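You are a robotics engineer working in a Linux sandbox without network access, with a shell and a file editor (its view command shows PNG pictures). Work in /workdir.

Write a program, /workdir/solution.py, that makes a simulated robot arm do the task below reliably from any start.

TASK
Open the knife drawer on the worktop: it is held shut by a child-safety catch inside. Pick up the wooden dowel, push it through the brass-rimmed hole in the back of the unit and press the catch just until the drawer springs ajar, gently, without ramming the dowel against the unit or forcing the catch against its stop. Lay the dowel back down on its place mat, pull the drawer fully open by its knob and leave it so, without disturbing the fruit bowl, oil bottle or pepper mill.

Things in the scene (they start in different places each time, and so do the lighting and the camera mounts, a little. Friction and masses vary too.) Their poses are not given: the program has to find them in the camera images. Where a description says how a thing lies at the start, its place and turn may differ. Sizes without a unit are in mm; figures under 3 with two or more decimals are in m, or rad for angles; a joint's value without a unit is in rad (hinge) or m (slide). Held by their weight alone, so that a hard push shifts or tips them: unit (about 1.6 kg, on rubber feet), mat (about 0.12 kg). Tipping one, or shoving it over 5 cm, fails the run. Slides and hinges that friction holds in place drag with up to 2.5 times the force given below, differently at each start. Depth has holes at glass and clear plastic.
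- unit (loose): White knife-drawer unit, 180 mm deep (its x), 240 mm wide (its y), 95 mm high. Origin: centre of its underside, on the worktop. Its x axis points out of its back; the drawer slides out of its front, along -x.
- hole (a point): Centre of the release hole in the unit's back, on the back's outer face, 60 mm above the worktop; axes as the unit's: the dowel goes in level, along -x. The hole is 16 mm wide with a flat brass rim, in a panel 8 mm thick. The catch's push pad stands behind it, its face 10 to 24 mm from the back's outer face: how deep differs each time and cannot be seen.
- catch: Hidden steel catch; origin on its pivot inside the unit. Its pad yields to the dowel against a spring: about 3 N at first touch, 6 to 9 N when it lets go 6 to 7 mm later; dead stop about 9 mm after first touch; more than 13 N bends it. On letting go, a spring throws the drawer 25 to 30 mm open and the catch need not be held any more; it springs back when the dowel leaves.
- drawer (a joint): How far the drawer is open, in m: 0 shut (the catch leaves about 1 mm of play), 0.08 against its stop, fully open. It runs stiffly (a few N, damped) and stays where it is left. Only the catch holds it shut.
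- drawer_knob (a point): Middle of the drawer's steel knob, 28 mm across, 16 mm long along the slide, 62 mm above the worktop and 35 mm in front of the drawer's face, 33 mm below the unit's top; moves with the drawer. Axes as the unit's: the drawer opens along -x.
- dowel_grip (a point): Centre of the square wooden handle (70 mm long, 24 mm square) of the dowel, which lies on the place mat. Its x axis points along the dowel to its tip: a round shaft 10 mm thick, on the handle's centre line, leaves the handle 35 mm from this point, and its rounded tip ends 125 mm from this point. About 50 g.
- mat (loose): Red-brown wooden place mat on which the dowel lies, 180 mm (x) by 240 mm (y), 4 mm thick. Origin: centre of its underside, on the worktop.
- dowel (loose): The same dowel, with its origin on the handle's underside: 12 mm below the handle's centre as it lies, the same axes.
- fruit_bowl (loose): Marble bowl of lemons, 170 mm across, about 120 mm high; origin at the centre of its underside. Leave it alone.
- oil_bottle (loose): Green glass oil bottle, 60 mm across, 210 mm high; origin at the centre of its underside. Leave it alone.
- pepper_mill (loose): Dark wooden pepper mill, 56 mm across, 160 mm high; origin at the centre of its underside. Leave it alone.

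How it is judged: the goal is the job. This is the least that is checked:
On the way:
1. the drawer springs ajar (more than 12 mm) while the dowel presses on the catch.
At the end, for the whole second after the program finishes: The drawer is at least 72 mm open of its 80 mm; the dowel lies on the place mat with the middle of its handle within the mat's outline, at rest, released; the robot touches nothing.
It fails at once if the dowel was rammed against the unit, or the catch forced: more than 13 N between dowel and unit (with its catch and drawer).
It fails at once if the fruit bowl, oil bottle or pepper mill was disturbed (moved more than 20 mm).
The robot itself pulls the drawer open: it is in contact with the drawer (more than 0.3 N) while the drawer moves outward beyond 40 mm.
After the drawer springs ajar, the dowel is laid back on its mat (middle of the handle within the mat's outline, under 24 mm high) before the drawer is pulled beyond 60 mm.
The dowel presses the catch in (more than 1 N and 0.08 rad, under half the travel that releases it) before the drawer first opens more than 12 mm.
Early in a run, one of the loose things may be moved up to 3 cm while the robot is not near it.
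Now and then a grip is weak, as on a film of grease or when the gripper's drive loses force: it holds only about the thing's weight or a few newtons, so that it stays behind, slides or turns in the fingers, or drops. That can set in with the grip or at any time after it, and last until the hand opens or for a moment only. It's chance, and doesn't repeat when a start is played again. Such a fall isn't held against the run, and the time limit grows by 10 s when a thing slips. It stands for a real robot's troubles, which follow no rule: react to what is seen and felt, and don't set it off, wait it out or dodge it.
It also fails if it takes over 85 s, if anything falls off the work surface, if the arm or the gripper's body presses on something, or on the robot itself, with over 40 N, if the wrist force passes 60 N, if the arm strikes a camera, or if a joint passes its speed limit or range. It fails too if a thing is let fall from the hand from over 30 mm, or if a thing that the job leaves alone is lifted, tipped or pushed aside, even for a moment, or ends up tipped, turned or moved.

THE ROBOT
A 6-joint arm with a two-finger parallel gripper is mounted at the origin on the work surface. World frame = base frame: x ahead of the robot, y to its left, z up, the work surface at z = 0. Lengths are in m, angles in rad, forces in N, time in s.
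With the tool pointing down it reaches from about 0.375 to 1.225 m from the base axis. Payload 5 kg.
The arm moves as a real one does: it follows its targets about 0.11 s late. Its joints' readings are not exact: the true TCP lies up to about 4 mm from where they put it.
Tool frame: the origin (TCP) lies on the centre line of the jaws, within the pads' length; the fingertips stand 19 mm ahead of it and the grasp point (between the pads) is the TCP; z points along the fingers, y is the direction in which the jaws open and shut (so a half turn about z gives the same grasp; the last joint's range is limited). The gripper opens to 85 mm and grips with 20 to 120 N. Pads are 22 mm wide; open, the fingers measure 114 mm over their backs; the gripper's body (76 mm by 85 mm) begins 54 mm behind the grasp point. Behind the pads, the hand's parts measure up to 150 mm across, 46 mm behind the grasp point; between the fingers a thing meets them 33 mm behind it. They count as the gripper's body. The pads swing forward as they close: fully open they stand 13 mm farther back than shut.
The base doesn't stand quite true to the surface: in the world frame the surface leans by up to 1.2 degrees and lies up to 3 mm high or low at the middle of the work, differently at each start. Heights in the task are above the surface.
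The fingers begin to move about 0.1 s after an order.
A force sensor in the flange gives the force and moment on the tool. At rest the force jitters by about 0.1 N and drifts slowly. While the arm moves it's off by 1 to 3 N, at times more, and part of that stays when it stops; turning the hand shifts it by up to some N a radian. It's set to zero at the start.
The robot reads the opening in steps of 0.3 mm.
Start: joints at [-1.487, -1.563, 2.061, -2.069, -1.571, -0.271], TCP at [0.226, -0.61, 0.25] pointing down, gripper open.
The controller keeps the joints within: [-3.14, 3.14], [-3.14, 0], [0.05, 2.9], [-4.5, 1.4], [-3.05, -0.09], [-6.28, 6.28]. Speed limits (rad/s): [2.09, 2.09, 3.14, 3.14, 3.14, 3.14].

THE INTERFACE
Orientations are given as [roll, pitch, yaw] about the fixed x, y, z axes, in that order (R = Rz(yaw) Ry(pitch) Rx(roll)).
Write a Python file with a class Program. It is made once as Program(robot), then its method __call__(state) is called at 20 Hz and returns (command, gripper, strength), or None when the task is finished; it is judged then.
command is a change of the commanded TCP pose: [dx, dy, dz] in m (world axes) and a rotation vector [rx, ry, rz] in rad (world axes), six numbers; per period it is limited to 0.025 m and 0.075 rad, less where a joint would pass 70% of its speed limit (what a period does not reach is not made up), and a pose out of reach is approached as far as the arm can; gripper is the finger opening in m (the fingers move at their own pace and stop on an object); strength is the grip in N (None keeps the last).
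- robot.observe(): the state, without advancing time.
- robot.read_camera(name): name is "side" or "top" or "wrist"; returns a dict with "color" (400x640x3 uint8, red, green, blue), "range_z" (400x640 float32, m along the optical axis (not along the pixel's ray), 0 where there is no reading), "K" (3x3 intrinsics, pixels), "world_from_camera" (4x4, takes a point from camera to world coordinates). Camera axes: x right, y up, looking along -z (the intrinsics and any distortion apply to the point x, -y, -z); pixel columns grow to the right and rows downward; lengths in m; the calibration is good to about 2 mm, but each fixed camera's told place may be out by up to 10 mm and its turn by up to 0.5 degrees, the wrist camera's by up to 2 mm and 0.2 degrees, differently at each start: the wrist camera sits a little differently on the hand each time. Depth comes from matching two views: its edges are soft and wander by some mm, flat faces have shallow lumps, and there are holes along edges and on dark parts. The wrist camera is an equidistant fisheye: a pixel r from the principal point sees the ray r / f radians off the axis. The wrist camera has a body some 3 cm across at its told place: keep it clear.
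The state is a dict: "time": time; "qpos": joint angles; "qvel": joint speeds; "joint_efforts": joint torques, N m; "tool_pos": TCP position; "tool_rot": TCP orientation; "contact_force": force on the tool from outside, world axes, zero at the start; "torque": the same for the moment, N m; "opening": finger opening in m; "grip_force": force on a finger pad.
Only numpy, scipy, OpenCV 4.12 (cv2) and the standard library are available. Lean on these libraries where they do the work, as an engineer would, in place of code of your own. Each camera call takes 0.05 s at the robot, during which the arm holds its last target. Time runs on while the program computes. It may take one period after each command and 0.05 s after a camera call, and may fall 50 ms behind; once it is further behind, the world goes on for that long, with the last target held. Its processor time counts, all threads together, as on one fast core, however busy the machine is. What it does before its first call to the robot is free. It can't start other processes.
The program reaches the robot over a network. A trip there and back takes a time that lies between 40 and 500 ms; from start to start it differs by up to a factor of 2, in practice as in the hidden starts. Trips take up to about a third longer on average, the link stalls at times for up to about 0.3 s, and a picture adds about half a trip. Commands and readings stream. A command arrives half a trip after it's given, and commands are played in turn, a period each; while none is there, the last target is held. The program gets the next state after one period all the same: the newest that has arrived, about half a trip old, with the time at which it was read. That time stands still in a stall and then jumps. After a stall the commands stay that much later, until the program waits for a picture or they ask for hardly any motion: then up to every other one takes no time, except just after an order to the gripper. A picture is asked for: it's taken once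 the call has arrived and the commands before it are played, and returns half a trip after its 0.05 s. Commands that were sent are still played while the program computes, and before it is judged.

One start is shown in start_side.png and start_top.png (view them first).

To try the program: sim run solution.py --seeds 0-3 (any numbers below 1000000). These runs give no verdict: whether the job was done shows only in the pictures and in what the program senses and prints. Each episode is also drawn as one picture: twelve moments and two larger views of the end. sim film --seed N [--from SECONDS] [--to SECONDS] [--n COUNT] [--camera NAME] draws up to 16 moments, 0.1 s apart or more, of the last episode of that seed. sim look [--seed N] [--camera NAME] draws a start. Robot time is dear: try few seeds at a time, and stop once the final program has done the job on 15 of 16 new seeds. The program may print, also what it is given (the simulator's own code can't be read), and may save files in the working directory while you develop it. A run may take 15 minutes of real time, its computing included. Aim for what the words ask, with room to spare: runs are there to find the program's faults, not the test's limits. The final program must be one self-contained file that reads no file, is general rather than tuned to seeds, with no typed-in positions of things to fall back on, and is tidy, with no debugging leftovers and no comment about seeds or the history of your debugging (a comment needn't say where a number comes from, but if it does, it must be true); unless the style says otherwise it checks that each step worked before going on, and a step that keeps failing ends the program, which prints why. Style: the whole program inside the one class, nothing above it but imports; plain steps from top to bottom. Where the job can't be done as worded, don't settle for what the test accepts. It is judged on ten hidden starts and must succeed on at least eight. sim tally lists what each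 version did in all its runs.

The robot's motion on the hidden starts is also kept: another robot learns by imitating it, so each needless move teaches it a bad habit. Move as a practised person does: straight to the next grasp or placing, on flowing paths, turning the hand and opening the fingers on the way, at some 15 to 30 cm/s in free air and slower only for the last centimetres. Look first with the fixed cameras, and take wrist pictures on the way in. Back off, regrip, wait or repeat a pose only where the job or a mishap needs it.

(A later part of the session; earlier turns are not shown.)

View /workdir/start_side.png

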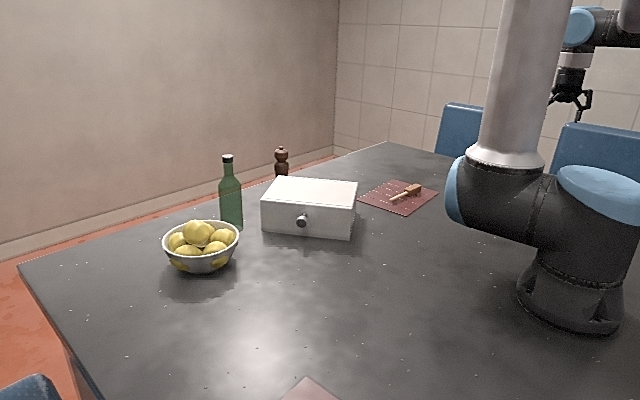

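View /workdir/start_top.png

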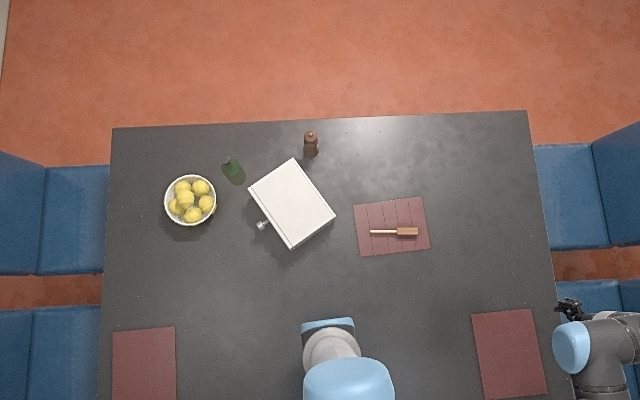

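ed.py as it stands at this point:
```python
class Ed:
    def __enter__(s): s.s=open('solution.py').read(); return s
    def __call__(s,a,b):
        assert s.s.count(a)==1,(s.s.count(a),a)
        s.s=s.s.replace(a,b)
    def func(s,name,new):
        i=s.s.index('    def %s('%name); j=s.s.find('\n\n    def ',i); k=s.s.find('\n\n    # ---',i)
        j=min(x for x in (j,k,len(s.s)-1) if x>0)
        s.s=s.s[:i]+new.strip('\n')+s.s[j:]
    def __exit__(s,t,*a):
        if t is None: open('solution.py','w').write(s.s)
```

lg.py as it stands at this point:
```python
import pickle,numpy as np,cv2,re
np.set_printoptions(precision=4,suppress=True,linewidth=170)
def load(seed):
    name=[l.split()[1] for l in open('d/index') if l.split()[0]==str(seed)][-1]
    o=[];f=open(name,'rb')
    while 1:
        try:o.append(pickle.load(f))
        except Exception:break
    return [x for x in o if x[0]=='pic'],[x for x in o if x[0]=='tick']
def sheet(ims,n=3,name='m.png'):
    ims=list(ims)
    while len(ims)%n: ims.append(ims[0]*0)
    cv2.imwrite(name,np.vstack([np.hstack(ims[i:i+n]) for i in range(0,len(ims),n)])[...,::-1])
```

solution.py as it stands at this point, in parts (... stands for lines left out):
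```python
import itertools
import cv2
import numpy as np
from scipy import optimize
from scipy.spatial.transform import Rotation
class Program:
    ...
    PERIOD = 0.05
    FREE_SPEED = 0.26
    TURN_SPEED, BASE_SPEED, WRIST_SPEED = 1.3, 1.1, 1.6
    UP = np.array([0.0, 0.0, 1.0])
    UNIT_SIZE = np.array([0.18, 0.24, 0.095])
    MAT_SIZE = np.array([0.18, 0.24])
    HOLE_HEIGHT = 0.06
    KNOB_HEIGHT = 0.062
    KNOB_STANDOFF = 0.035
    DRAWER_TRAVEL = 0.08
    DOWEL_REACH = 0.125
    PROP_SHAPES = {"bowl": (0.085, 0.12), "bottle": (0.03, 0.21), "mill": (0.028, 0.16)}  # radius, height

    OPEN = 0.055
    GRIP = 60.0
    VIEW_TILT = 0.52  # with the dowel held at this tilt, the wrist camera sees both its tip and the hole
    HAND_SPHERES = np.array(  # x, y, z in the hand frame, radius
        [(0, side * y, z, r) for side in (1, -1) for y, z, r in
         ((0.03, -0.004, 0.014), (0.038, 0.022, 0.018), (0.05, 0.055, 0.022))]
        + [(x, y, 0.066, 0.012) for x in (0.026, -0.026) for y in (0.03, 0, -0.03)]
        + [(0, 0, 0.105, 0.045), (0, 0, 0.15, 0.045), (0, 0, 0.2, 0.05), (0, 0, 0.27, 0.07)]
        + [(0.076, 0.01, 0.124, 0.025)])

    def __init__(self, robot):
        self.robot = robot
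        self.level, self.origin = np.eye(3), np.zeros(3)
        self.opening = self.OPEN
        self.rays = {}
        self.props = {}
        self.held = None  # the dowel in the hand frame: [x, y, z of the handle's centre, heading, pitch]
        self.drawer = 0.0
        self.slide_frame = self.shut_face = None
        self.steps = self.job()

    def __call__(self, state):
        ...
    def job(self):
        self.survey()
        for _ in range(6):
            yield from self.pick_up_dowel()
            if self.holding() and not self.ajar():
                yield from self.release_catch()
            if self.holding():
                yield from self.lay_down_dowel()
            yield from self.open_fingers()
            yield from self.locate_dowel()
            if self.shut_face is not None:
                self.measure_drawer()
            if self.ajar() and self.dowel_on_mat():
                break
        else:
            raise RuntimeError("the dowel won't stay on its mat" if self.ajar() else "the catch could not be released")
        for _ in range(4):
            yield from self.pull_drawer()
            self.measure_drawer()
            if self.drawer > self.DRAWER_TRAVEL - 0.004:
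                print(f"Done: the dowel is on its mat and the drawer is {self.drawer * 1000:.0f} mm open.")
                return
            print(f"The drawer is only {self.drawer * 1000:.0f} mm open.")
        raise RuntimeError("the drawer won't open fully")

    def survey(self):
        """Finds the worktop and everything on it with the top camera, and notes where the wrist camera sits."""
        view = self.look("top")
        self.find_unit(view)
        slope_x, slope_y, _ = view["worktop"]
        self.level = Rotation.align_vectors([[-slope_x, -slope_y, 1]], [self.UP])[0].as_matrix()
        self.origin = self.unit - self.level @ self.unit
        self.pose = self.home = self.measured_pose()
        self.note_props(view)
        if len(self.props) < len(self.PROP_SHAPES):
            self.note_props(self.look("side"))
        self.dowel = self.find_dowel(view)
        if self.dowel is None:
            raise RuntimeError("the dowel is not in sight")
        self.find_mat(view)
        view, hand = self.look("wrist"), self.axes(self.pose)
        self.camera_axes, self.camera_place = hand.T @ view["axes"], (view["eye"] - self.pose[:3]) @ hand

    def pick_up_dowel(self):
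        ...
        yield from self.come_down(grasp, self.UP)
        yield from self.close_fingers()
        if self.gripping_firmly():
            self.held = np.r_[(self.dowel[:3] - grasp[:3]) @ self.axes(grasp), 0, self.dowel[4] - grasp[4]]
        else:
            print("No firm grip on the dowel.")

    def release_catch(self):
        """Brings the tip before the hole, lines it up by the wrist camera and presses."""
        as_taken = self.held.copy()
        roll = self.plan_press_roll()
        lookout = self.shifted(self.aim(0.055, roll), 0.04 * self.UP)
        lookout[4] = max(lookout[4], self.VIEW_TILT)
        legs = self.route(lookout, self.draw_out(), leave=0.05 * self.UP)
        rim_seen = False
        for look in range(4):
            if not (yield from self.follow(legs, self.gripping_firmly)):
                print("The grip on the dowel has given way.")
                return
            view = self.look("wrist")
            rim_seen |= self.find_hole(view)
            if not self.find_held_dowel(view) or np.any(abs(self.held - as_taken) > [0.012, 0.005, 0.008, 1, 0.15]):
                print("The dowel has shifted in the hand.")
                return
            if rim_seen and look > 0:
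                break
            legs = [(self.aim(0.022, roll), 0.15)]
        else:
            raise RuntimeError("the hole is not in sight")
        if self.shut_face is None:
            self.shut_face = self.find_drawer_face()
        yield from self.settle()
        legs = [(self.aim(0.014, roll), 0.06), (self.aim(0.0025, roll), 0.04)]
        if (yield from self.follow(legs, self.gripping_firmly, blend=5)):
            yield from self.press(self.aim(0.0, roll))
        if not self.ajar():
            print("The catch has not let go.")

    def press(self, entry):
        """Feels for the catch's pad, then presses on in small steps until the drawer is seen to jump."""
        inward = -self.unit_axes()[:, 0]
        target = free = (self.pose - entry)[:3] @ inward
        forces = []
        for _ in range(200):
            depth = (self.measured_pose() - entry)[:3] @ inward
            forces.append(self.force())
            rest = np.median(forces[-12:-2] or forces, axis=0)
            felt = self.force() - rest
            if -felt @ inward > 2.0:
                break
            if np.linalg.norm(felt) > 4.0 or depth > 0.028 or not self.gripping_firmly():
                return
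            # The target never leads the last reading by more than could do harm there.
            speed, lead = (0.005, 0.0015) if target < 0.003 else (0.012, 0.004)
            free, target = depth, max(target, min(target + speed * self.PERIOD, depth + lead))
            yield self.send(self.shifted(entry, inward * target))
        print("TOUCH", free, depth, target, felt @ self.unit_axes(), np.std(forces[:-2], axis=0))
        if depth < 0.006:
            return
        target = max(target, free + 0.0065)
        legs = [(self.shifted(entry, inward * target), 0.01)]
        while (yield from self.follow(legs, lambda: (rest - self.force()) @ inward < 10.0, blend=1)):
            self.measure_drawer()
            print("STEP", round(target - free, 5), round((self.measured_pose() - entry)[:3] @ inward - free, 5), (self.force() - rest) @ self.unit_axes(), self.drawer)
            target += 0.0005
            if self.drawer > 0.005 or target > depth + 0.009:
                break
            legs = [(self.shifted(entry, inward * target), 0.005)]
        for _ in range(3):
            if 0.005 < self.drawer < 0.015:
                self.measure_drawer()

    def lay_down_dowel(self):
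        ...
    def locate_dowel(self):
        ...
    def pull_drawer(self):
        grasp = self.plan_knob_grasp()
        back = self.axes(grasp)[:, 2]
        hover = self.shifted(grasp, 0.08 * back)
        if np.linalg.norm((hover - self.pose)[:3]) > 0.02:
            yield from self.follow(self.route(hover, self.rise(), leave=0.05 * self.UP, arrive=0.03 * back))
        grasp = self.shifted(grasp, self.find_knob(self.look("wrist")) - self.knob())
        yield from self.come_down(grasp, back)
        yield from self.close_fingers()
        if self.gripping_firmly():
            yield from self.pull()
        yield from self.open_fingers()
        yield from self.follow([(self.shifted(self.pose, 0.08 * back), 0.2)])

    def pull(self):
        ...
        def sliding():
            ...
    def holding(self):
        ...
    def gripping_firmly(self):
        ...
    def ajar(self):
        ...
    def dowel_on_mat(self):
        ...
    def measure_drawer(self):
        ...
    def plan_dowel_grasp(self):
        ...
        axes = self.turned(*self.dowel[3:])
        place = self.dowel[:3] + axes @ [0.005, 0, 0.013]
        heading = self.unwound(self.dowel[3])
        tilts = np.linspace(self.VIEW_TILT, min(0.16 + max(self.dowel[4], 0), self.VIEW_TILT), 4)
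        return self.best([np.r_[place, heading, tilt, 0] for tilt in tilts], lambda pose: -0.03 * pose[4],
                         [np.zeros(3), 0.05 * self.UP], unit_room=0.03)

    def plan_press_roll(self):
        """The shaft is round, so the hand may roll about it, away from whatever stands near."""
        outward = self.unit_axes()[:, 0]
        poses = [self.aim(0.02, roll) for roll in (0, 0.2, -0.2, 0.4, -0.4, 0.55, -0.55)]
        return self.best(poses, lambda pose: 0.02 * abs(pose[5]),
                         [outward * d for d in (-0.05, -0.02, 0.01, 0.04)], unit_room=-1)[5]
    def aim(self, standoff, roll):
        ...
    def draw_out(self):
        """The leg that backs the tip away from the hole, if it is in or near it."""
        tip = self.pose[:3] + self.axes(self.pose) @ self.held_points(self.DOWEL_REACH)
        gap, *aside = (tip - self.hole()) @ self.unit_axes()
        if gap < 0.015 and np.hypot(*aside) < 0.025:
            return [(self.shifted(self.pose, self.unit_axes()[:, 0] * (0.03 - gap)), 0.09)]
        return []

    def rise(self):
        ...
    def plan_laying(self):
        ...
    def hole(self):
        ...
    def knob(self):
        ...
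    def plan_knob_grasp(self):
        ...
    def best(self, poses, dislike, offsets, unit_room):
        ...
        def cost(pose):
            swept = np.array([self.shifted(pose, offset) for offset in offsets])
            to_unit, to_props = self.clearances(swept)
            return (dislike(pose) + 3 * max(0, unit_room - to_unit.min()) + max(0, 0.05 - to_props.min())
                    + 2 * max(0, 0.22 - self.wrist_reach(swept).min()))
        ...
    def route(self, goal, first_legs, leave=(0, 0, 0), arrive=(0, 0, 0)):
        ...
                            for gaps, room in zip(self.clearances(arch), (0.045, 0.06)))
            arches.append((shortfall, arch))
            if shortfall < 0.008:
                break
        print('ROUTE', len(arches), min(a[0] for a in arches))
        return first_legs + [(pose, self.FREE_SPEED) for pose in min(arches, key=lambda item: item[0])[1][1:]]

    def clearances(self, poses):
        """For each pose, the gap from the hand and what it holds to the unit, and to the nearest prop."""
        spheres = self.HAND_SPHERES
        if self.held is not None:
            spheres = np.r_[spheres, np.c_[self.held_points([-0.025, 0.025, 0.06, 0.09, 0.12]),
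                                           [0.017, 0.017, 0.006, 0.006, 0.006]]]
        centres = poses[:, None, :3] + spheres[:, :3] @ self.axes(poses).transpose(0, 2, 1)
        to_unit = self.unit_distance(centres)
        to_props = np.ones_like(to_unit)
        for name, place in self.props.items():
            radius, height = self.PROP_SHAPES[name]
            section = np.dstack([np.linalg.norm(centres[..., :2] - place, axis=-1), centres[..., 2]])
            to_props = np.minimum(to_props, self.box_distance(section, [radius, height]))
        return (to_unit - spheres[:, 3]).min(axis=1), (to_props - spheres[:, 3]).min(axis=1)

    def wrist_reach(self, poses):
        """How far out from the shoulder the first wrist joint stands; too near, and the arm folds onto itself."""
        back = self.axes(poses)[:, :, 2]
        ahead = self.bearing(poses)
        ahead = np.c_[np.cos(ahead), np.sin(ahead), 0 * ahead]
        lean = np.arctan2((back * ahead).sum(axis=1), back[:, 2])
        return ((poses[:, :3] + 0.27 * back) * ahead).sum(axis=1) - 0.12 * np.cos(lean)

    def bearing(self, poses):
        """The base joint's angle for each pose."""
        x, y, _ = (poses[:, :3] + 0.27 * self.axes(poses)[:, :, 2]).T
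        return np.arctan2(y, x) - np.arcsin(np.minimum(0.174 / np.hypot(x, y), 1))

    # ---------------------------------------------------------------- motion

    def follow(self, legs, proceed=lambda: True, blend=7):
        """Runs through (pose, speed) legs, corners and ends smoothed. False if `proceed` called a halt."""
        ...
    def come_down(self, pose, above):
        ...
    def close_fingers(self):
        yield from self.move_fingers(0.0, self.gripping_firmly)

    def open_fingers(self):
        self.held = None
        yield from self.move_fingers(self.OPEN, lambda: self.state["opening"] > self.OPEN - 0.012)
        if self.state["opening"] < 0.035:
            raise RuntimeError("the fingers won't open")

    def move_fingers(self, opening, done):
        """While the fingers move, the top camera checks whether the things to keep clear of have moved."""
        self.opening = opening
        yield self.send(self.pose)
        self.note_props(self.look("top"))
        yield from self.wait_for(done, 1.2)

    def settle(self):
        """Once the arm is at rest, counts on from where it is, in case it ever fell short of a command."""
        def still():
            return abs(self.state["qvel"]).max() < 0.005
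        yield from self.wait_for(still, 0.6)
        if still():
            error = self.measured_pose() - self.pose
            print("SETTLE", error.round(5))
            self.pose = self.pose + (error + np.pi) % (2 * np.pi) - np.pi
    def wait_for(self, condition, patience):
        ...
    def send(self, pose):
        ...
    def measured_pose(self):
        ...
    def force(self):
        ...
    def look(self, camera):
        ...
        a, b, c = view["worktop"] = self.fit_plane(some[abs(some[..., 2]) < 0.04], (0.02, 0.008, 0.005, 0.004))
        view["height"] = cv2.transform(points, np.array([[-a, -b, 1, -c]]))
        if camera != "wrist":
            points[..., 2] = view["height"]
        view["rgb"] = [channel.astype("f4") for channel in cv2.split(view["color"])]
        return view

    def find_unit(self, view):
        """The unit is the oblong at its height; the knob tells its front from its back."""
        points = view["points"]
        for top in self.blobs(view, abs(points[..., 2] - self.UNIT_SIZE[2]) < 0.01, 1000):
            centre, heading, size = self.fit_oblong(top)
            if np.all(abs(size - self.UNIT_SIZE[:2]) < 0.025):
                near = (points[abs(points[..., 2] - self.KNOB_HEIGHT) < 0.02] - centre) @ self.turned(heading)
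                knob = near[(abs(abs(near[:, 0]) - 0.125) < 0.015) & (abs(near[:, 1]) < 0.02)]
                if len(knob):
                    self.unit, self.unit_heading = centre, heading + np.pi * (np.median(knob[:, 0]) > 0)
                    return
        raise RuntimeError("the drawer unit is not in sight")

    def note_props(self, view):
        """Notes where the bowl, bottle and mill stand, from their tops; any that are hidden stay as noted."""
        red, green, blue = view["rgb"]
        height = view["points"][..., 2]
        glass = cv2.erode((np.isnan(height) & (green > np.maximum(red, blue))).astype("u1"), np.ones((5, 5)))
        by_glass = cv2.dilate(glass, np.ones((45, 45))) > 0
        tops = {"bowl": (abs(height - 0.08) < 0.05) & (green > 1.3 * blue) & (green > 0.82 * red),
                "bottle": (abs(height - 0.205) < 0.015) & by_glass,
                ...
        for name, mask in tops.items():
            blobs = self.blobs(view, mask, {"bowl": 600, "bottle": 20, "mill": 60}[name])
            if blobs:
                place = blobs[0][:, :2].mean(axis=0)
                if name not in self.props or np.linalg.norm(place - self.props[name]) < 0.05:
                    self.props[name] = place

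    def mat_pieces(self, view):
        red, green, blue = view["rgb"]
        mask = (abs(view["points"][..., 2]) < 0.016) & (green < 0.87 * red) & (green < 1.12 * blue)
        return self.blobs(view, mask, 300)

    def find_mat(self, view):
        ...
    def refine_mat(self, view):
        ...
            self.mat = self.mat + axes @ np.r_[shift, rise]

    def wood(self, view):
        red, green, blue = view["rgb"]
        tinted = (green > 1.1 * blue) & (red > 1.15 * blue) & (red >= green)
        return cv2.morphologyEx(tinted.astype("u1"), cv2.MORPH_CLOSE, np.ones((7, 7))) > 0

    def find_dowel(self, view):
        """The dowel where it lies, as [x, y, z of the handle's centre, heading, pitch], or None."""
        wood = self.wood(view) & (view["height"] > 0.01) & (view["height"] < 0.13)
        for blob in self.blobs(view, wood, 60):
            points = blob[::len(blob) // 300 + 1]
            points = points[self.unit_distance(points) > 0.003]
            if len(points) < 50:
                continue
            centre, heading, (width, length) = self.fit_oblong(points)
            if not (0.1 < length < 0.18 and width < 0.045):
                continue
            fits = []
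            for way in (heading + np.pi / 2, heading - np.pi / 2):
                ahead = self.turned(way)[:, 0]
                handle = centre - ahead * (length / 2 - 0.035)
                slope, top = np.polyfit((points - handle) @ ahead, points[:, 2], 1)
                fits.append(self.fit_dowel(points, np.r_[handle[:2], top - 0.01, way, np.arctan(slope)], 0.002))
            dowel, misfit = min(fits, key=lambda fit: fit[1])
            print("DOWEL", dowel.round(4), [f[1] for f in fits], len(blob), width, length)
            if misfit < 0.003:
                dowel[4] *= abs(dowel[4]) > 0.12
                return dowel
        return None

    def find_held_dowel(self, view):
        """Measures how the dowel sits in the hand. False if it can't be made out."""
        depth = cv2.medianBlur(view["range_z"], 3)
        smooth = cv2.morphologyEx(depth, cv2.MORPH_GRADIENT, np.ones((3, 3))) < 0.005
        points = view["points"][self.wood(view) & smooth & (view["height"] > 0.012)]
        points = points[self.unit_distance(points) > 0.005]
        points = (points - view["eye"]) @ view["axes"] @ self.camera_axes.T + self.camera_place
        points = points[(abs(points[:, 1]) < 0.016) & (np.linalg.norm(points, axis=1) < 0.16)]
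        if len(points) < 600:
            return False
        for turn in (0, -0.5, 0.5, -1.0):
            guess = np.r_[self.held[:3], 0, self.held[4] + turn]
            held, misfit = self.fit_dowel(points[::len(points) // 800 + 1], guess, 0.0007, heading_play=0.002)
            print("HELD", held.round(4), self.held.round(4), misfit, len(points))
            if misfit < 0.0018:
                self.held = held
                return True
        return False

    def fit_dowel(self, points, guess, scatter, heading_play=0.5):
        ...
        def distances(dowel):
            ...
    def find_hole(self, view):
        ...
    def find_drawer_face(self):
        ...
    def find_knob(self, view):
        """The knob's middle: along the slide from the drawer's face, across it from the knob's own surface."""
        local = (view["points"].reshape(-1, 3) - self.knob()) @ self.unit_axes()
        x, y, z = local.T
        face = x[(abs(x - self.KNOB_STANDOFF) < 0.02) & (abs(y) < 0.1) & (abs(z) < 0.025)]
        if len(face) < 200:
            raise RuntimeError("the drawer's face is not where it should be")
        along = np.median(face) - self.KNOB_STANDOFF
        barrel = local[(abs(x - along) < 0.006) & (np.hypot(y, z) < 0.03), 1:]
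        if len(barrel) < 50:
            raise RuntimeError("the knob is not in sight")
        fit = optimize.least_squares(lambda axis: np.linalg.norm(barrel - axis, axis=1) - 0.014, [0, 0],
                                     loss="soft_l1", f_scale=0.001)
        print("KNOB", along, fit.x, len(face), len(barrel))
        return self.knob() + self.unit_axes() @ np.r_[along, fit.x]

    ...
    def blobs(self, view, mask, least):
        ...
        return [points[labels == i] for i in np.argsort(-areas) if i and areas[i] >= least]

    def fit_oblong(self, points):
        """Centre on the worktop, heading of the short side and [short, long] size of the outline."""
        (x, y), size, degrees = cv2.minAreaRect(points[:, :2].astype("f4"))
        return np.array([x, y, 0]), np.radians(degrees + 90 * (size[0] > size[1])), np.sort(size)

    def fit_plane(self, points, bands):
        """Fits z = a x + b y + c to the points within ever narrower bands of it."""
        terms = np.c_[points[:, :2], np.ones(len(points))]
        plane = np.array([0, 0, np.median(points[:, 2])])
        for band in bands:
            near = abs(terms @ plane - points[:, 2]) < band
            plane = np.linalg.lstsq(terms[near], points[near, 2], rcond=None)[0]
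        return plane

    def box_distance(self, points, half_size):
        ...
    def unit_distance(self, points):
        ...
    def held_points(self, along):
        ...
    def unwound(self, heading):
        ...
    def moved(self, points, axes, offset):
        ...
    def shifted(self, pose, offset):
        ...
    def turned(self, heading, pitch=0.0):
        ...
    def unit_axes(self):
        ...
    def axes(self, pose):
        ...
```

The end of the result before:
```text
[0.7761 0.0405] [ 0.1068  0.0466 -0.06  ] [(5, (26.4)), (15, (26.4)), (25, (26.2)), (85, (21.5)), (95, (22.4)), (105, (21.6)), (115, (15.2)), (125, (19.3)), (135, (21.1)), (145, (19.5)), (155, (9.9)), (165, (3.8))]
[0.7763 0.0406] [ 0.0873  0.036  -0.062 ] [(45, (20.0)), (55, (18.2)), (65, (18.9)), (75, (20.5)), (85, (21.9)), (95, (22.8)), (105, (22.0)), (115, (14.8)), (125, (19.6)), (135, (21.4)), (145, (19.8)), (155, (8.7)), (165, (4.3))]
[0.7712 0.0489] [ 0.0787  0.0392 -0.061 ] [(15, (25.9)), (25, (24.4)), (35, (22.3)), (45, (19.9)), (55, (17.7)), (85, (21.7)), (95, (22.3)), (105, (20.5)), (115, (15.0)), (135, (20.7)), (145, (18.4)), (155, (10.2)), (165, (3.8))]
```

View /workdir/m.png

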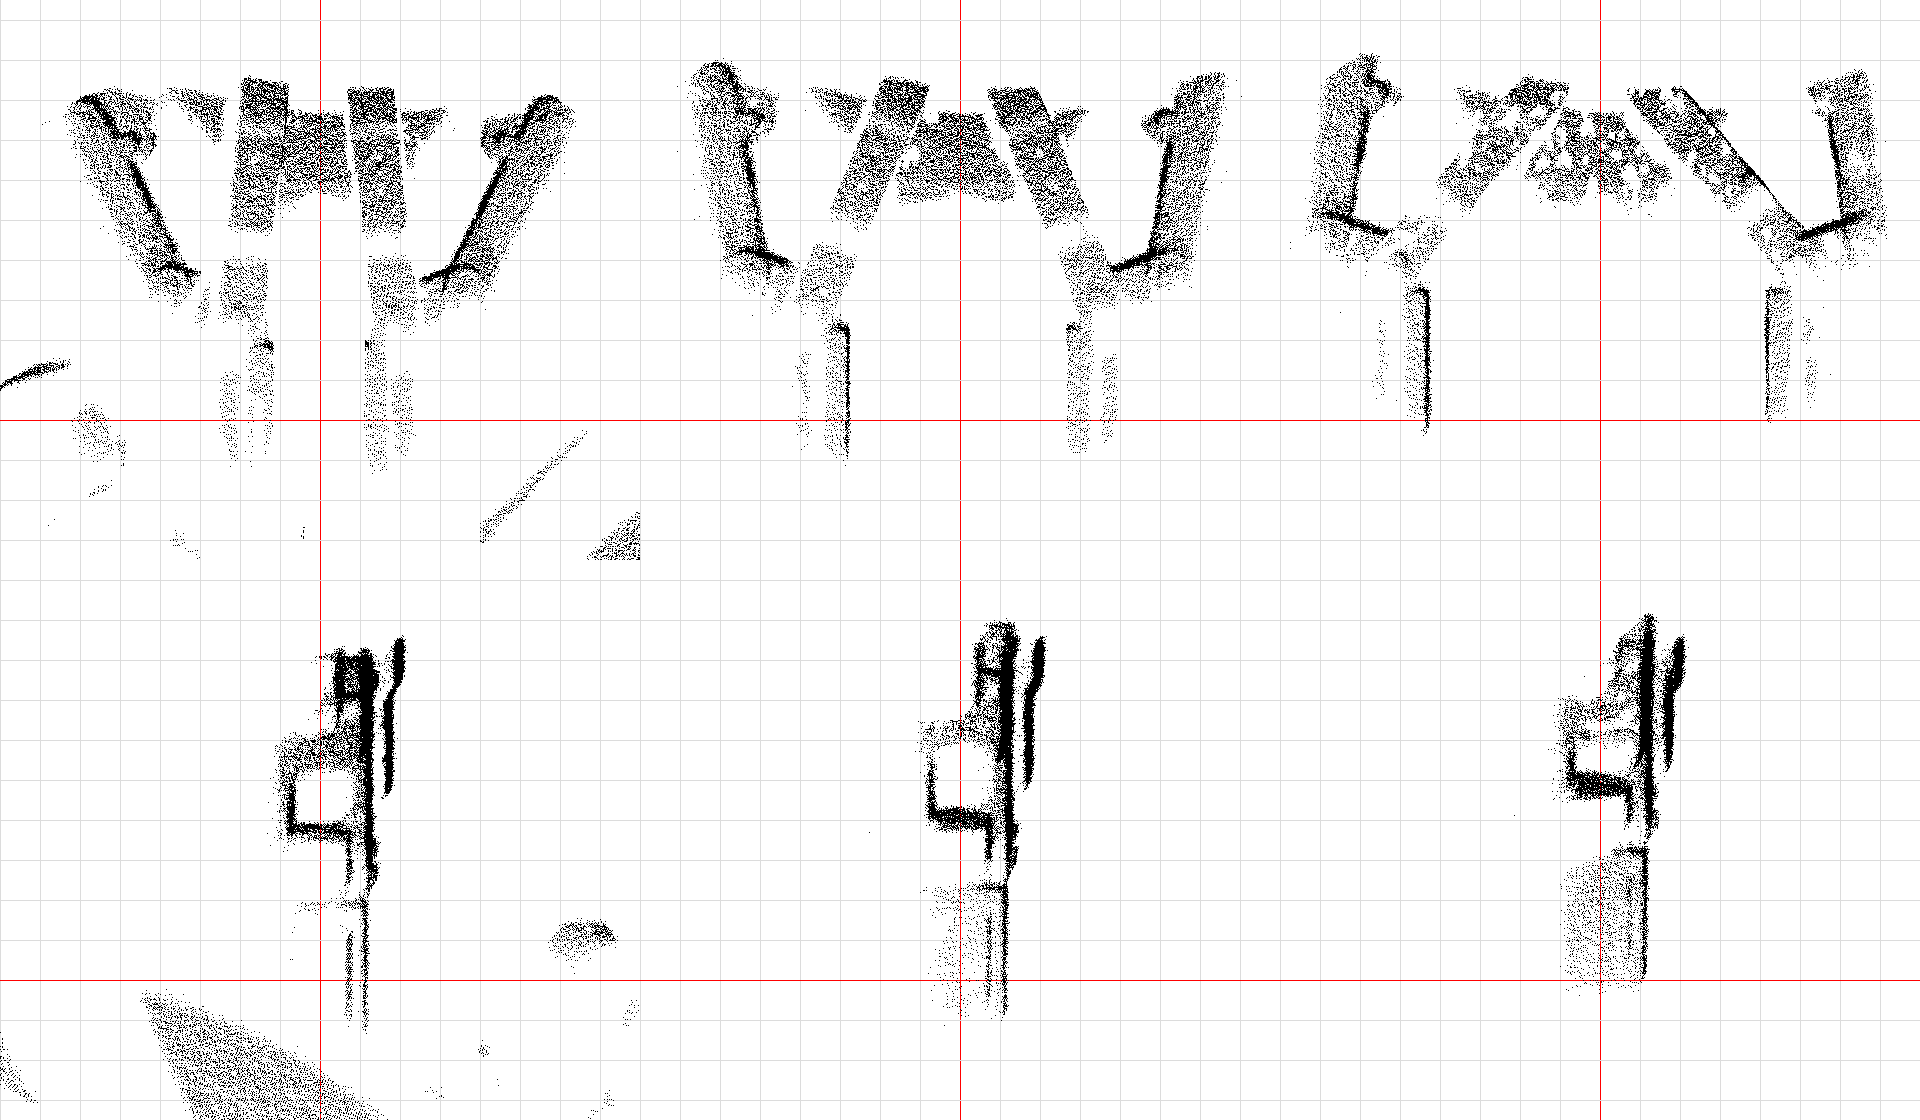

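```bash
cd /workdir; cat > a.py <<'E'
import cv2,numpy as np,glob
Rc=np.array([[0,.977,-.2126],[-1,0,0],[0,.2126,.977]]);eye=np.array([.34,.05,1.4])
def bp(m,h):
    v,u=np.nonzero(m);d=np.c_[(u-315.4)/408.45,(199.7-v)/408.45,-np.ones(len(u))]@Rc.T
    return (eye+d*((h-eye[2])/d[:,2])[:,None])[:,:2]
out=[];bw=[];kn=[];dw=[]
for f in sorted(glob.glob('looks/*')):
    im=cv2.imread(f).astype('f4');b,g,r=cv2.split(im);roi=np.zeros(b.shape,bool);roi[125:305,200:400]=1
    ok=False
    for th in (200,215,230,185,170,245,150):
        m=cv2.morphologyEx(((b>th)&roi).astype('u1'),cv2.MORPH_CLOSE,np.ones((3,3)));m=cv2.morphologyEx(m,cv2.MORPH_OPEN,np.ones((9,9)))
        n,L,st,_=cv2.connectedComponentsWithStats(m)
        for i in range(1,n):
            c,s,a=cv2.minAreaRect(bp(L==i,.095).astype('f4'))
            if abs(min(s)-.18)<.015 and abs(max(s)-.24)<.015: ok=True;break
        if ok:break
    yaw=np.radians(a+90*(s[0]>s[1]));ax=np.array([np.cos(yaw),np.sin(yaw)]);ax*=-np.sign(ax[1]);ay=np.array([-ax[1],ax[0]])
    kn.append((round(np.linalg.norm(c-ax*.205)*1e3),f[6:-4]))
    roi[:]=0;roi[105:260,140:330]=1
    for o,m,h,rad in((out,(g>1.06*r)&(g>1.1*b),.08,30),(bw,(g>1.3*b)&(g>.82*r)&(r>g),.07,85)):
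        m=cv2.morphologyEx((m&roi).astype('u1'),cv2.MORPH_OPEN,np.ones((3,3)))
        if m.sum()<50: continue
        p=bp(m,h).mean(0)-c;x,y=p@ax*1e3,p@ay*1e3
        gap=min(np.hypot(max(-170-x,0),max(abs(y)-120,0)) if x<-90 else 999,np.hypot(max(-213-x,0),max(abs(y)-14,0)))-rad
        o.append((round(gap),round(x),round(y),f[6:-4]))
    roi[:]=0;roi[170:320,340:500]=1
    m=(g>1.12*b)&(r>1.4*b)&(r>170)&roi
    if m.sum()>50:
        p=np.median(bp(m,.02),0);q=p-c;dw.append((round(np.hypot(max(abs(q@ax)-.09,0),max(abs(q@ay)-.12,0))*1e3),round(np.linalg.norm(p)*1e3),f[6:-4]))
print(sorted(out)[:16],sorted(bw)[:12],sorted(kn)[:6],sorted(dw)[:10],sorted(dw,key=lambda d:d[1])[:10],sep='\n')
E
python3 a.py
```

```text
[(14, -173, 164, '294'), (15, -215, 123, '277'), (15, -138, 165, '202'), (15, -135, 165, '154'), (20, -205, 156, '281'), (22, -147, 172, '270'), (24, -223, 130, '241'), (31, -211, 166, '144'), (31, -93, 181, '176'), (36, -133, 186, '194'), (36, -125, 186, '128'), (39, -239, 110, '156'), (41, -209, 180, '179'), (41, -197, 186, '112'), (43, -241, 135, '175'), (43, -126, 193, '237')]
[(8, -232, 189, '152'), (9, -264, 105, '124'), (9, -196, 210, '106'), (11, -253, 167, '146'), (12, -284, 79, '255'), (12, -267, 121, '159'), (13, -311, 23, '197'), (13, -262, 152, '125'), (14, -165, 219, '200'), (15, -208, 212, '4'), (15, -203, 214, '145'), (16, -231, 200, '192')]
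[(372, '288'), (382, '269'), (383, '222'), (391, '142'), (394, '170'), (395, '195')]
[(100, 551, '143'), (106, 559, '170'), (108, 667, '188'), (113, 591, '154'), (121, 565, '171'), (137, 625, '223'), (139, 577, '294'), (140, 589, '104'), (142, 586, '287'), (147, 619, '210')]
[(211, 430, '133'), (317, 436, '151'), (241, 445, '193'), (209, 447, '211'), (241, 456, '194'), (231, 466, '233'), (362, 472, '203'), (272, 478, '204'), (162, 479, '212'), (220, 479, '22')]
```

```bash
cd /workdir; python3 - <<'E'
from ed import Ed
with Ed() as rep:
  rep('''    PROP_SHAPES = {"bowl": (0.085, 0.12), "bottle": (0.03, 0.21), "mill": (0.028, 0.16)}  # radius, height
''','''    PROP_SHAPES = {  # upright cylinders: radius, height
        "bowl": [(0.085, 0.08), (0.065, 0.12)],
        "bottle": [(0.03, 0.16), (0.016, 0.21)],
        "mill": [(0.028, 0.03), (0.024, 0.165)]}
''')
  i=rep.s.index("    HAND_SPHERES");j=rep.s.index("\n    def __init__")
  rep.s=rep.s[:i]+rep.s[j:]
  rep("        self.drawer = 0.0\n","        self.drawer = 0.0\n        self.unit = None\n        self.rim_seen = self.hole_blocked = False\n")
  rep('''            yield from self.open_fingers()
            yield from self.locate_dowel()
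''','''            yield from self.open_fingers()
            if self.hole_blocked:
                raise RuntimeError("the hole can't be reached without touching what stands behind the unit")
            yield from self.locate_dowel()
''')
  rep("for _ in range(6):","for _ in range(8):")
  rep('''        self.find_unit(view)
        slope_x''','''        self.find_unit(view)
        if self.unit is None:
            raise RuntimeError("the drawer unit is not in sight")
        slope_x''')
  rep.func('find_unit','''
    def find_unit(self, view):
        """The unit is the white oblong at its height; the knob tells its front from its back."""
        points = view["points"]
        red, _, blue = view["rgb"]
        white = (abs(view["height"] - self.UNIT_SIZE[2]) < 0.01) & (blue > 0.75 * red)
        white &= cv2.morphologyEx(cv2.medianBlur(white.astype("u1"), 3), cv2.MORPH_OPEN, np.ones((5, 5))) > 0
        for top in self.blobs(view, white, 1000):
            centre, heading, size = self.fit_oblong(top)
            near = (points[abs(view["height"] - self.KNOB_HEIGHT) < 0.02] - centre) @ self.turned(heading)
            knob = near[(abs(abs(near[:, 0]) - 0.125) < 0.015) & (abs(near[:, 1]) < 0.016)]
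            knob = knob[[self.prop_distance(centre + self.turned(heading) @ point) > 0.005 for point in knob]]
            print("UNIT", centre, heading, size, (knob[:, 0] > 0).sum(), (knob[:, 0] < 0).sum())
            if np.all(abs(size - self.UNIT_SIZE[:2]) < 0.014) and len(knob) > 10:
                self.unit, self.unit_heading = centre, heading + np.pi * (np.median(knob[:, 0]) > 0)
''')
  rep('''            knob = knob[[self.prop_distance(centre + self.turned(heading) @ point) > 0.005 for point in knob]]
''','')
  rep('''            near = (points[abs(view["height"] - self.KNOB_HEIGHT) < 0.02] - centre) @ self.turned(heading)
''','''            near = (points[(abs(view["height"] - self.KNOB_HEIGHT) < 0.02) & grey] - centre) @ self.turned(heading)
''')
  rep('''        white = (abs(view["height"] - self.UNIT_SIZE[2]) < 0.01) & (blue > 0.75 * red)
''','''        grey = blue > 0.78 * red
        white = (abs(view["height"] - self.UNIT_SIZE[2]) < 0.01) & grey
''')
  rep.func('move_fingers','''
    def move_fingers(self, opening, done):
        """While the fingers move, the top camera checks whether anything has been shifted."""
        self.opening = opening
        yield self.send(self.pose)
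        view = self.look("top")
        self.note_props(view)
        if not self.rim_seen:
            self.find_unit(view)
        yield from self.wait_for(done, 1.2)
''')
  rep.func('release_catch','''
    def release_catch(self):
        """Brings the tip before the hole, lines it up by the wrist camera and presses."""
        as_taken = self.held.copy()
        lean = self.plan_lean((0, 0))
        legs = self.route(self.plan_lookout(lean), self.draw_out(), leave=0.05 * self.UP)
        for look in range(4):
            if not (yield from self.follow(legs, self.gripping_firmly)):
                print("The grip on the dowel has given way.")
                return
            view = self.look("wrist")
            self.rim_seen |= self.find_hole(view)
            self.refine_mill(view)
            if not self.find_held_dowel(view) or np.any(abs(self.held - as_taken) > [0.012, 0.005, 0.008, 1, 0.15]):
                print("The dowel has shifted in the hand.")
                return
            if self.rim_seen and look > 0:
                break
            lean = self.plan_lean(lean)
            if self.rim_seen and self.press_room(lean) < 0.002:
                self.hole_blocked = True
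                return
            legs = self.route(self.aim(0.022, lean), [], speed=0.15)
        else:
            raise RuntimeError("the hole is not in sight")
        if self.shut_face is None:
            self.shut_face = self.find_drawer_face()
        yield from self.settle()
        legs = [(self.aim(0.014, lean), 0.06), (self.aim(0.0025, lean), 0.04)]
        if (yield from self.follow(legs, self.gripping_firmly, blend=5)):
            yield from self.press(self.aim(0.0, lean))
        if not self.ajar():
            print("The catch has not let go." if self.gripping_firmly() else "The grip on the dowel has given way.")
''')
  rep("        inward = -self.unit_axes()[:, 0]\n        target = free","        inward = self.turned(entry[3])[:, 0]\n        target = free")
  rep.func('plan_press_roll','''
    def plan_lean(self, so_far):
        """The (roll, slant) at which to press. The shaft is round, so the hand can roll about it, away from
        whatever stands behind the unit. Only where that is not enough does the dowel enter a little aslant."""
        def cost(lean):
            room = self.press_room(lean)
            return (0.012 * abs(lean[0]) + 0.012 * abs(lean[0] - so_far[0]) + 0.12 * abs(lean[1]) + 0.4 * lean[1] ** 2
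                    + max(0, 0.04 - room) + 4 * max(0, 0.012 - room))
        if self.press_room(so_far) > 0.04:
            return so_far
        leans = [(side * roll, side * slant) for side in (1, -1) for roll in (0, 0.25, 0.5, 0.75)
                 for slant in (0, 0.08, 0.16, 0.23, 0.29)]
        print("LEAN", min(leans, key=cost), self.press_room(min(leans, key=cost)), (np.r_[self.props["mill"], 0] - self.hole()) @ self.unit_axes())
        return min(leans, key=cost)

    def press_room(self, lean):
        """The least gap to any prop, from before the hole to the deepest the catch can lie."""
        return self.clearances(np.linspace(self.aim(0.03, lean), self.aim(-0.033, lean), 8))[1].min()

    def plan_lookout(self, lean):
        """Where to take the first look at the hole: far enough from it, and from the props, for them to have moved."""
        lookout = self.shifted(self.aim(0.055, lean), 0.04 * self.UP)
        lookout[4] = max(lookout[4], self.VIEW_TILT)
        sideways = self.unit_axes()[:, 1]
        poses = [self.shifted(lookout, sideways * offset) for offset in np.linspace(-0.08, 0.08, 17)]
        return self.best(poses, lambda pose: 0.2 * abs((pose - lookout)[:3] @ sideways), [np.zeros(3)], unit_room=0)
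''')
  rep.func('aim','''
    def aim(self, standoff, lean):
        """The pose that points the dowel level through the middle of the hole, its tip `standoff` before the unit."""
        roll, slant = lean
        pose = np.r_[0, 0, 0, self.unwound(self.unit_heading + np.pi + slant), -self.held[4], roll]
        half_panel = 0.004
        tip = self.hole() - half_panel * self.unit_axes()[:, 0] - (standoff + half_panel) * self.turned(pose[3])[:, 0]
        pose[:3] = tip - self.axes(pose) @ self.held_points(self.DOWEL_REACH)
        return pose
''')
  rep("self.shifted(self.pose, self.unit_axes()[:, 0] * (0.03 - gap))","self.shifted(self.pose, self.turned(self.pose[3])[:, 0] * (gap - 0.03))")
  rep.func('route','''
    def route(self, goal, first_legs, leave=(0, 0, 0), arrive=(0, 0, 0), speed=FREE_SPEED):
        """`first_legs`, then the lowest arch from there to `goal` that keeps clear of everything."""
        start = first_legs[-1][0] if first_legs else self.pose
        leave, arrive = leave + self.way_out(start), arrive + self.way_out(goal)
        t = np.linspace(0, 1, 41)[:, None]
        arches = []
        for lift in np.arange(0, 0.36, 0.025)[:, None] * self.UP:
            arch = ((1 - t) ** 3 * start + 3 * (1 - t) ** 2 * t * self.shifted(start, leave + lift)
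                    + 3 * (1 - t) * t ** 2 * self.shifted(goal, arrive + lift) + t ** 3 * goal)
            shortfall = 0
            for gaps, room in zip(self.clearances(arch), (0.04, 0.055)):
                wanted = np.minimum(room, np.minimum(0.8 * gaps[0] + 0.15 * t[:, 0], 0.8 * gaps[-1] + 0.15 * (1 - t[:, 0])))
                shortfall = max(shortfall, (np.minimum(wanted, max(gaps[0], gaps[-1])) - gaps).max())
            arches.append((shortfall, arch))
            if shortfall < 0.004:
                break
        print('ROUTE', len(arches), round(min(a[0] for a in arches), 4), np.min(self.clearances(min(arches, key=lambda item: item[0])[1]), axis=1))
        return first_legs + [(pose, speed) for pose in min(arches, key=lambda item: item[0])[1][1:]]

    def way_out(self, pose):
        """For a pose hard by a prop, the level step that gains most room; otherwise none."""
        if self.clearances(pose[None])[1][0] > 0.025:
            return np.zeros(3)
        steps = self.turned(self.unit_heading)[:, 1] * np.array([[0.03], [-0.03]])
        return steps[np.argmax(self.clearances(np.array([self.shifted(pose, step) for step in steps]))[1])]
''')
  rep.func('clearances','''
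    def clearances(self, poses):
        """For each pose, the gap from the hand and what it holds to the unit, and to the nearest prop."""
        spheres = self.hand_spheres()
        centres = poses[:, None, :3] + spheres[:, :3] @ self.axes(poses).transpose(0, 2, 1)
        to_unit = self.unit_distance(centres)
        to_props = np.ones_like(to_unit)
        for name, place in self.props.items():
            section = np.dstack([np.linalg.norm(centres[..., :2] - place, axis=-1), centres[..., 2]])
            for cylinder in self.PROP_SHAPES[name]:
                to_props = np.minimum(to_props, self.box_distance(section, cylinder))
        return (to_unit - spheres[:, 3]).min(axis=1), (to_props - spheres[:, 3]).min(axis=1)

    def hand_spheres(self):
        """Fingers, body, wrist, camera and any held dowel as spheres: x, y, z in the hand frame, radius."""
        jaw = self.OPEN / 2 if self.held is None else 0.012
        finger = [(jaw + 0.005, -0.01, 0.011), (jaw + 0.005, 0.004, 0.011), (jaw + 0.006, 0.02, 0.012),
                  (jaw + 0.025, 0.039, 0.014), (0.6 * jaw + 0.039, 0.059, 0.014), (0.25 * jaw + 0.053, 0.079, 0.014)]
        spheres = [(0, side * y, z, radius) for side in (1, -1) for y, z, radius in finger]
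        spheres += [(x, y, 0.066, 0.012) for x in (0.026, -0.026) for y in (0.03, 0, -0.03)]
        spheres += [(0, 0, 0.105, 0.045), (0, 0, 0.15, 0.045), (0, 0, 0.2, 0.05), (0, 0, 0.27, 0.07)]
        spheres += [(*self.camera_place, 0.025)]
        if self.held is not None:
            along = np.linspace(-0.025, self.DOWEL_REACH - 0.005, 10)
            spheres += list(np.c_[self.held_points(along), np.where(along < 0.035, 0.017, 0.005)])
        return np.array(spheres)
''')
  rep('''        points = points[self.unit_distance(points) > 0.005]
''','''        points = points[self.unit_distance(points) > 0.005]
        if "mill" in self.props:
            points = points[np.linalg.norm(points[:, :2] - self.props["mill"], axis=1) > 0.03]
''')
  rep("    def mat_pieces(",'''    def refine_mill(self, view):
        """Fits the mill's body, if the wrist camera sees enough of it."""
        if "mill" not in self.props:
            return
        red, _, blue = view["rgb"]
        points = view["points"][(red > 1.2 * blue) & (abs(view["height"] - 0.09) < 0.055) & self.off_edges(view)]
        points = points[(np.linalg.norm(points[:, :2] - self.props["mill"], axis=1) < 0.08)
                        & (abs(self.in_hand(view, points)[:, 1]) > 0.02) & (self.unit_distance(points) > 0.006), :2]
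        if len(points) > 400:
            points = points[::len(points) // 400]
            guess = np.median(points, axis=0)
            guess += 0.015 * (guess - view["eye"][:2]) / np.linalg.norm(guess - view["eye"][:2])
            centre, misfit = self.fit_circle(points, 0.021, guess)
            print("MILL", centre, self.props["mill"], misfit, len(points))
            if misfit < 0.004:
                self.props["mill"] = centre

    def mat_pieces(''')
  rep('''        depth = cv2.medianBlur(view["range_z"], 3)
        smooth = cv2.morphologyEx(depth, cv2.MORPH_GRADIENT, np.ones((3, 3))) < 0.005
        points = view["points"][self.wood(view) & smooth & (view["height"] > 0.012)]
''','''        points = view["points"][self.wood(view) & self.off_edges(view) & (view["height"] > 0.012)]
''')
  rep('''        points = (points - view["eye"]) @ view["axes"] @ self.camera_axes.T + self.camera_place
''','''        points = self.in_hand(view, points)
''')
  rep("    def find_dowel(",'''    def off_edges(self, view):
        return cv2.morphologyEx(cv2.medianBlur(view["range_z"], 3), cv2.MORPH_GRADIENT, np.ones((3, 3))) < 0.005

    def in_hand(self, view, points):
        """Points of a wrist picture in the hand frame."""
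        return (points - view["eye"]) @ view["axes"] @ self.camera_axes.T + self.camera_place

    def find_dowel(''')
  rep('''        fit = optimize.least_squares(lambda axis: np.linalg.norm(barrel - axis, axis=1) - 0.014, [0, 0],
                                     loss="soft_l1", f_scale=0.001)
        print("KNOB", along, fit.x, len(face), len(barrel))
        return self.knob() + self.unit_axes() @ np.r_[along, fit.x]
''','''        across, misfit = self.fit_circle(barrel, 0.014, [0, 0])
        print("KNOB", along, across, misfit, len(face), len(barrel))
        return self.knob() + self.unit_axes() @ np.r_[along, across]
''')
  rep("    def fit_plane(",'''    def fit_circle(self, points, radius, guess):
        """The centre of a circle of known radius through the points, and their median misfit."""
        fit = optimize.least_squares(lambda centre: np.linalg.norm(points - centre, axis=1) - radius, guess,
                                     loss="soft_l1", f_scale=0.001)
        return fit.x, np.median(abs(fit.fun))

    def fit_plane(''')
E
cat > a.py <<'E'
from lg import *
import glob,time
from solution import Program
def mk(x):
    class Rb:
        def read_camera(s,n): return dict(x[2])
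        def observe(s): return x[3]
    g=Program(Rb());g.__dict__.update(x[4]);return g,g.look(x[1])
p,t=load(22)
g,v=mk(p[0]);g.find_unit(v);g.note_props(v);P=v['points'].reshape(-1,3);r=np.linalg.norm(P[:,:2]-g.props['bowl'],axis=1)
print([(a,round(np.nanpercentile(P[(r>a/1e3)&(r<a/1e3+.01),2],95)*1e3)) for a in range(0,110,10)])
w=[x for x in p if x[1]=='wrist']
for x in w[2:4]:
    g,v=mk(x);g.props={'mill':np.array([.766,.033])};t=time.process_time();g.refine_mill(v);g.held=np.array([-.0108,0,-.0088,0,-.52]);g.find_held_dowel(v);print(time.process_time()-t)
for ux,uy in[(151,-20),(171,-14),(209,2),(243,4),(249,18),(180,27),(195,31),(245,35),(205,37),(152,43),(187,52),(163,61),(186,75),(165,98),(215,-84),(215,-40)]:
    g.props={'mill':(g.unit+g.unit_axes()@[ux/1e3,uy/1e3,0])[:2]};t=time.process_time();l=g.plan_lean((0,0));t=time.process_time()-t
    lo=g.plan_lookout(l);g.pose=lo;g.route(g.aim(.022,l),[]);g.pose=g.aim(-.02,l);g.route(g.shifted(g.plan_laying(),.05*g.UP),g.draw_out());print(t)
E
OMP_NUM_THREADS=1 python3 a.py | sed 's/np.float64//g'
```

```text
UNIT [0.5908 0.1184 0.    ] 2.5056948995675237 [0.1818 0.24  ] 39 0
[(0, 114), (10, 113), (20, 109), (30, 95), (40, 78), (50, 75), (60, 72), (70, 66), (80, 60), (90, 42), (100, 19)]
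MILL [0.7764 0.0412] [0.766 0.033] 0.0011520483624865435 408
HELD [-0.0046 -0.0004 -0.0129  0.002  -0.5208] [-0.0108  0.     -0.0088  0.     -0.52  ] 0.0010672839816203042 8183
0.020912513999999993
MILL [0.7764 0.0408] [0.766 0.033] 0.0012730346219939868 415
HELD [-0.0118 -0.0004 -0.0088  0.002  -0.5168] [-0.0108  0.     -0.0088  0.     -0.52  ] 0.0008745551915990013 7939
0.015655538000000024
LEAN (0, 0.29) 0.00020392259131147422 [ 0.061 -0.02  -0.062]
BEST [ 0.873  0.039  0.115 -3.475  0.52   0.   ] [0.053 0.049] 0.88
ROUTE 15 0.0053 [0.0207 0.0094]
BEST [ 0.52  -0.253  0.031 -3.475  0.517  0.   ] [0.168 0.229] 0.584
ROUTE 15 0.0164 [0.0276 0.0064]
0.04065054699999998
LEAN (0.75, 0.29) -0.005579722865366236 [ 0.081 -0.014 -0.062]
BEST [ 0.882  0.056  0.112 -3.475  0.52   0.75 ] [0.052 0.057] 0.975
ROUTE 15 0.0046 [0.0207 0.0088]
BEST [ 0.52  -0.253  0.031 -3.475  0.517  0.   ] [0.168 0.235] 0.584
ROUTE 15 0.0175 [0.0276 0.0063]
0.039706746000000015
LEAN (-0.75, -0.29) -0.006690980633542211 [ 0.119  0.002 -0.062]
BEST [ 0.753 -0.123  0.112 -4.055  0.52  -0.75 ] [0.052 0.056] 0.655
ROUTE 15 0.0066 [ 0.0207 -0.0026]
BEST [ 0.512 -0.264  0.031 -4.055  0.517  0.   ] [0.208 0.287] 0.573
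ROUTE 11 0.0028 [ 0.0271 -0.    ]
0.03859108499999997
LEAN (-0.75, -0.29) 0.004697318152405806 [ 0.153  0.004 -0.062]
BEST [ 0.759 -0.114  0.112 -4.055  0.52  -0.75 ] [0.052 0.049] 0.656
ROUTE 15 0.0053 [0.0207 0.0057]
BEST [ 0.512 -0.264  0.031 -4.055  0.517  0.   ] [0.208 0.293] 0.573
ROUTE 11 0.0028 [0.0271 0.0047]
0.03881234499999997
LEAN (-0.75, -0.23) 0.011091490507253384 [ 0.159  0.018 -0.062]
BEST [ 0.768 -0.108  0.112 -3.995  0.52  -0.75 ] [0.053 0.054] 0.676
ROUTE 15 0.0043 [0.0212 0.0129]
BEST [ 0.513 -0.263  0.031 -3.995  0.517  0.   ] [0.209 0.303] 0.576
ROUTE 11 0.0028 [0.0279 0.0112]
0.03975670600000003
LEAN (-0.75, -0.29) 0.008796336400368258 [ 0.09   0.027 -0.062]
BEST [ 0.765 -0.106  0.112 -4.055  0.52  -0.75 ] [0.052 0.053] 0.657
ROUTE 15 0.0025 [0.0207 0.0238]
BEST [ 0.512 -0.264  0.031 -4.055  0.517  0.   ] [0.208 0.312] 0.573
ROUTE 11 0.0028 [0.0271 0.0239]
0.03893607499999996
LEAN (-0.75, -0.23) 0.011169899393075774 [ 0.105  0.031 -0.062]
BEST [ 0.774 -0.1    0.112 -3.995  0.52  -0.75 ] [0.053 0.055] 0.677
ROUTE 14 0.004 [0.0212 0.0209]
BEST [ 0.513 -0.263  0.031 -3.995  0.517  0.   ] [0.209 0.311] 0.576
ROUTE 11 0.0028 [0.0279 0.0248]
0.04007783599999992
LEAN (-0.5, -0.16) 0.012383712096699402 [ 0.155  0.035 -0.062]
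BEST [ 0.779 -0.098  0.114 -3.925  0.52  -0.5  ] [0.054 0.056] 0.715
ROUTE 15 0.0042 [0.0216 0.0137]
BEST [ 0.515 -0.262  0.031 -3.925  0.517  0.   ] [0.203 0.315] 0.579
ROUTE 11 0.0027 [0.0286 0.0125]
0.040085636000000036
LEAN (-0.75, -0.16) 0.01144365107276896 [ 0.115  0.037 -0.062]
BEST [ 0.783 -0.092  0.112 -3.925  0.52  -0.75 ] [0.054 0.056] 0.7
ROUTE 15 0.0033 [0.0216 0.0166]
BEST [ 0.515 -0.262  0.031 -3.925  0.517  0.   ] [0.203 0.313] 0.579
ROUTE 11 0.0027 [0.0286 0.0193]
0.0397140760000001
LEAN (-0.25, -0.16) 0.011424183877320814 [ 0.062  0.043 -0.062]
BEST [ 0.787 -0.088  0.115 -3.925  0.52  -0.25 ] [0.054 0.054] 0.745
ROUTE 13 0.0039 [0.0216 0.0241]
BEST [ 0.515 -0.262  0.031 -3.925  0.517  0.   ] [0.203 0.32 ] 0.579
ROUTE 11 0.0027 [0.0286 0.024 ]
0.03895134499999986
LEAN (-0.5, -0.08) 0.012501459458557126 [ 0.097  0.052 -0.062]
BEST [ 0.801 -0.072  0.114 -3.845  0.52  -0.5  ] [0.055 0.051] 0.742
ROUTE 15 0.01 [0.0219 0.0264]
BEST [ 0.516 -0.26   0.031 -3.845  0.517  0.   ] [0.196 0.322] 0.582
ROUTE 11 0.0027 [0.0291 0.0304]
0.03868126400000005
LEAN (-0.5, 0) 0.014220682520301519 [ 0.073  0.061 -0.062]
BEST [ 0.81  -0.061  0.114 -3.765  0.52  -0.5  ] [0.055 0.052] 0.762
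ROUTE 15 0.0091 [0.022 0.032]
BEST [ 0.517 -0.259  0.031 -3.765  0.517  0.   ] [0.19  0.326] 0.584
ROUTE 11 0.0027 [0.0293 0.0322]
0.038677344999999974
LEAN (-0.5, 0) 0.02761832155649033 [ 0.096  0.075 -0.062]
BEST [ 0.816 -0.053  0.114 -3.765  0.52  -0.5  ] [0.055 0.056] 0.765
ROUTE 15 0.0085 [0.022  0.0388]
BEST [ 0.517 -0.259  0.031 -3.765  0.517  0.   ] [0.19 0.34] 0.584
ROUTE 11 0.0027 [0.0293 0.0419]
0.03754793299999992
LEAN (-0.25, 0) 0.04204734403380229 [ 0.075  0.098 -0.062]
BEST [ 0.824 -0.042  0.115 -3.765  0.52  -0.25 ] [0.055 0.069] 0.791
ROUTE 10 0.0036 [0.022 0.068]
BEST [ 0.517 -0.259  0.031 -3.765  0.517  0.   ] [0.19  0.363] 0.584
ROUTE 11 0.0027 [0.0293 0.0692]
0.037572042999999944
LEAN (0.5, 0) 0.036066315917971166 [ 0.125 -0.084 -0.062]
BEST [ 0.829 -0.034  0.114 -3.765  0.52   0.5  ] [0.055 0.049] 0.896
ROUTE 15 0.0072 [0.022  0.0371]
BEST [ 0.517 -0.259  0.031 -3.765  0.517  0.   ] [0.19  0.183] 0.584
ROUTE 15 0.0212 [0.0298 0.0283]
0.03737555300000017
LEAN (0.5, 0.16) 0.012176043055614072 [ 0.125 -0.04  -0.062]
BEST [ 0.855  0.007  0.114 -3.605  0.52   0.5  ] [0.054 0.05 ] 0.918
ROUTE 14 0.0038 [0.0216 0.016 ]
BEST [ 0.519 -0.256  0.031 -3.605  0.517  0.   ] [0.177 0.219] 0.585
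ROUTE 15 0.0189 [0.0291 0.0153]
0.036841112999999925
```

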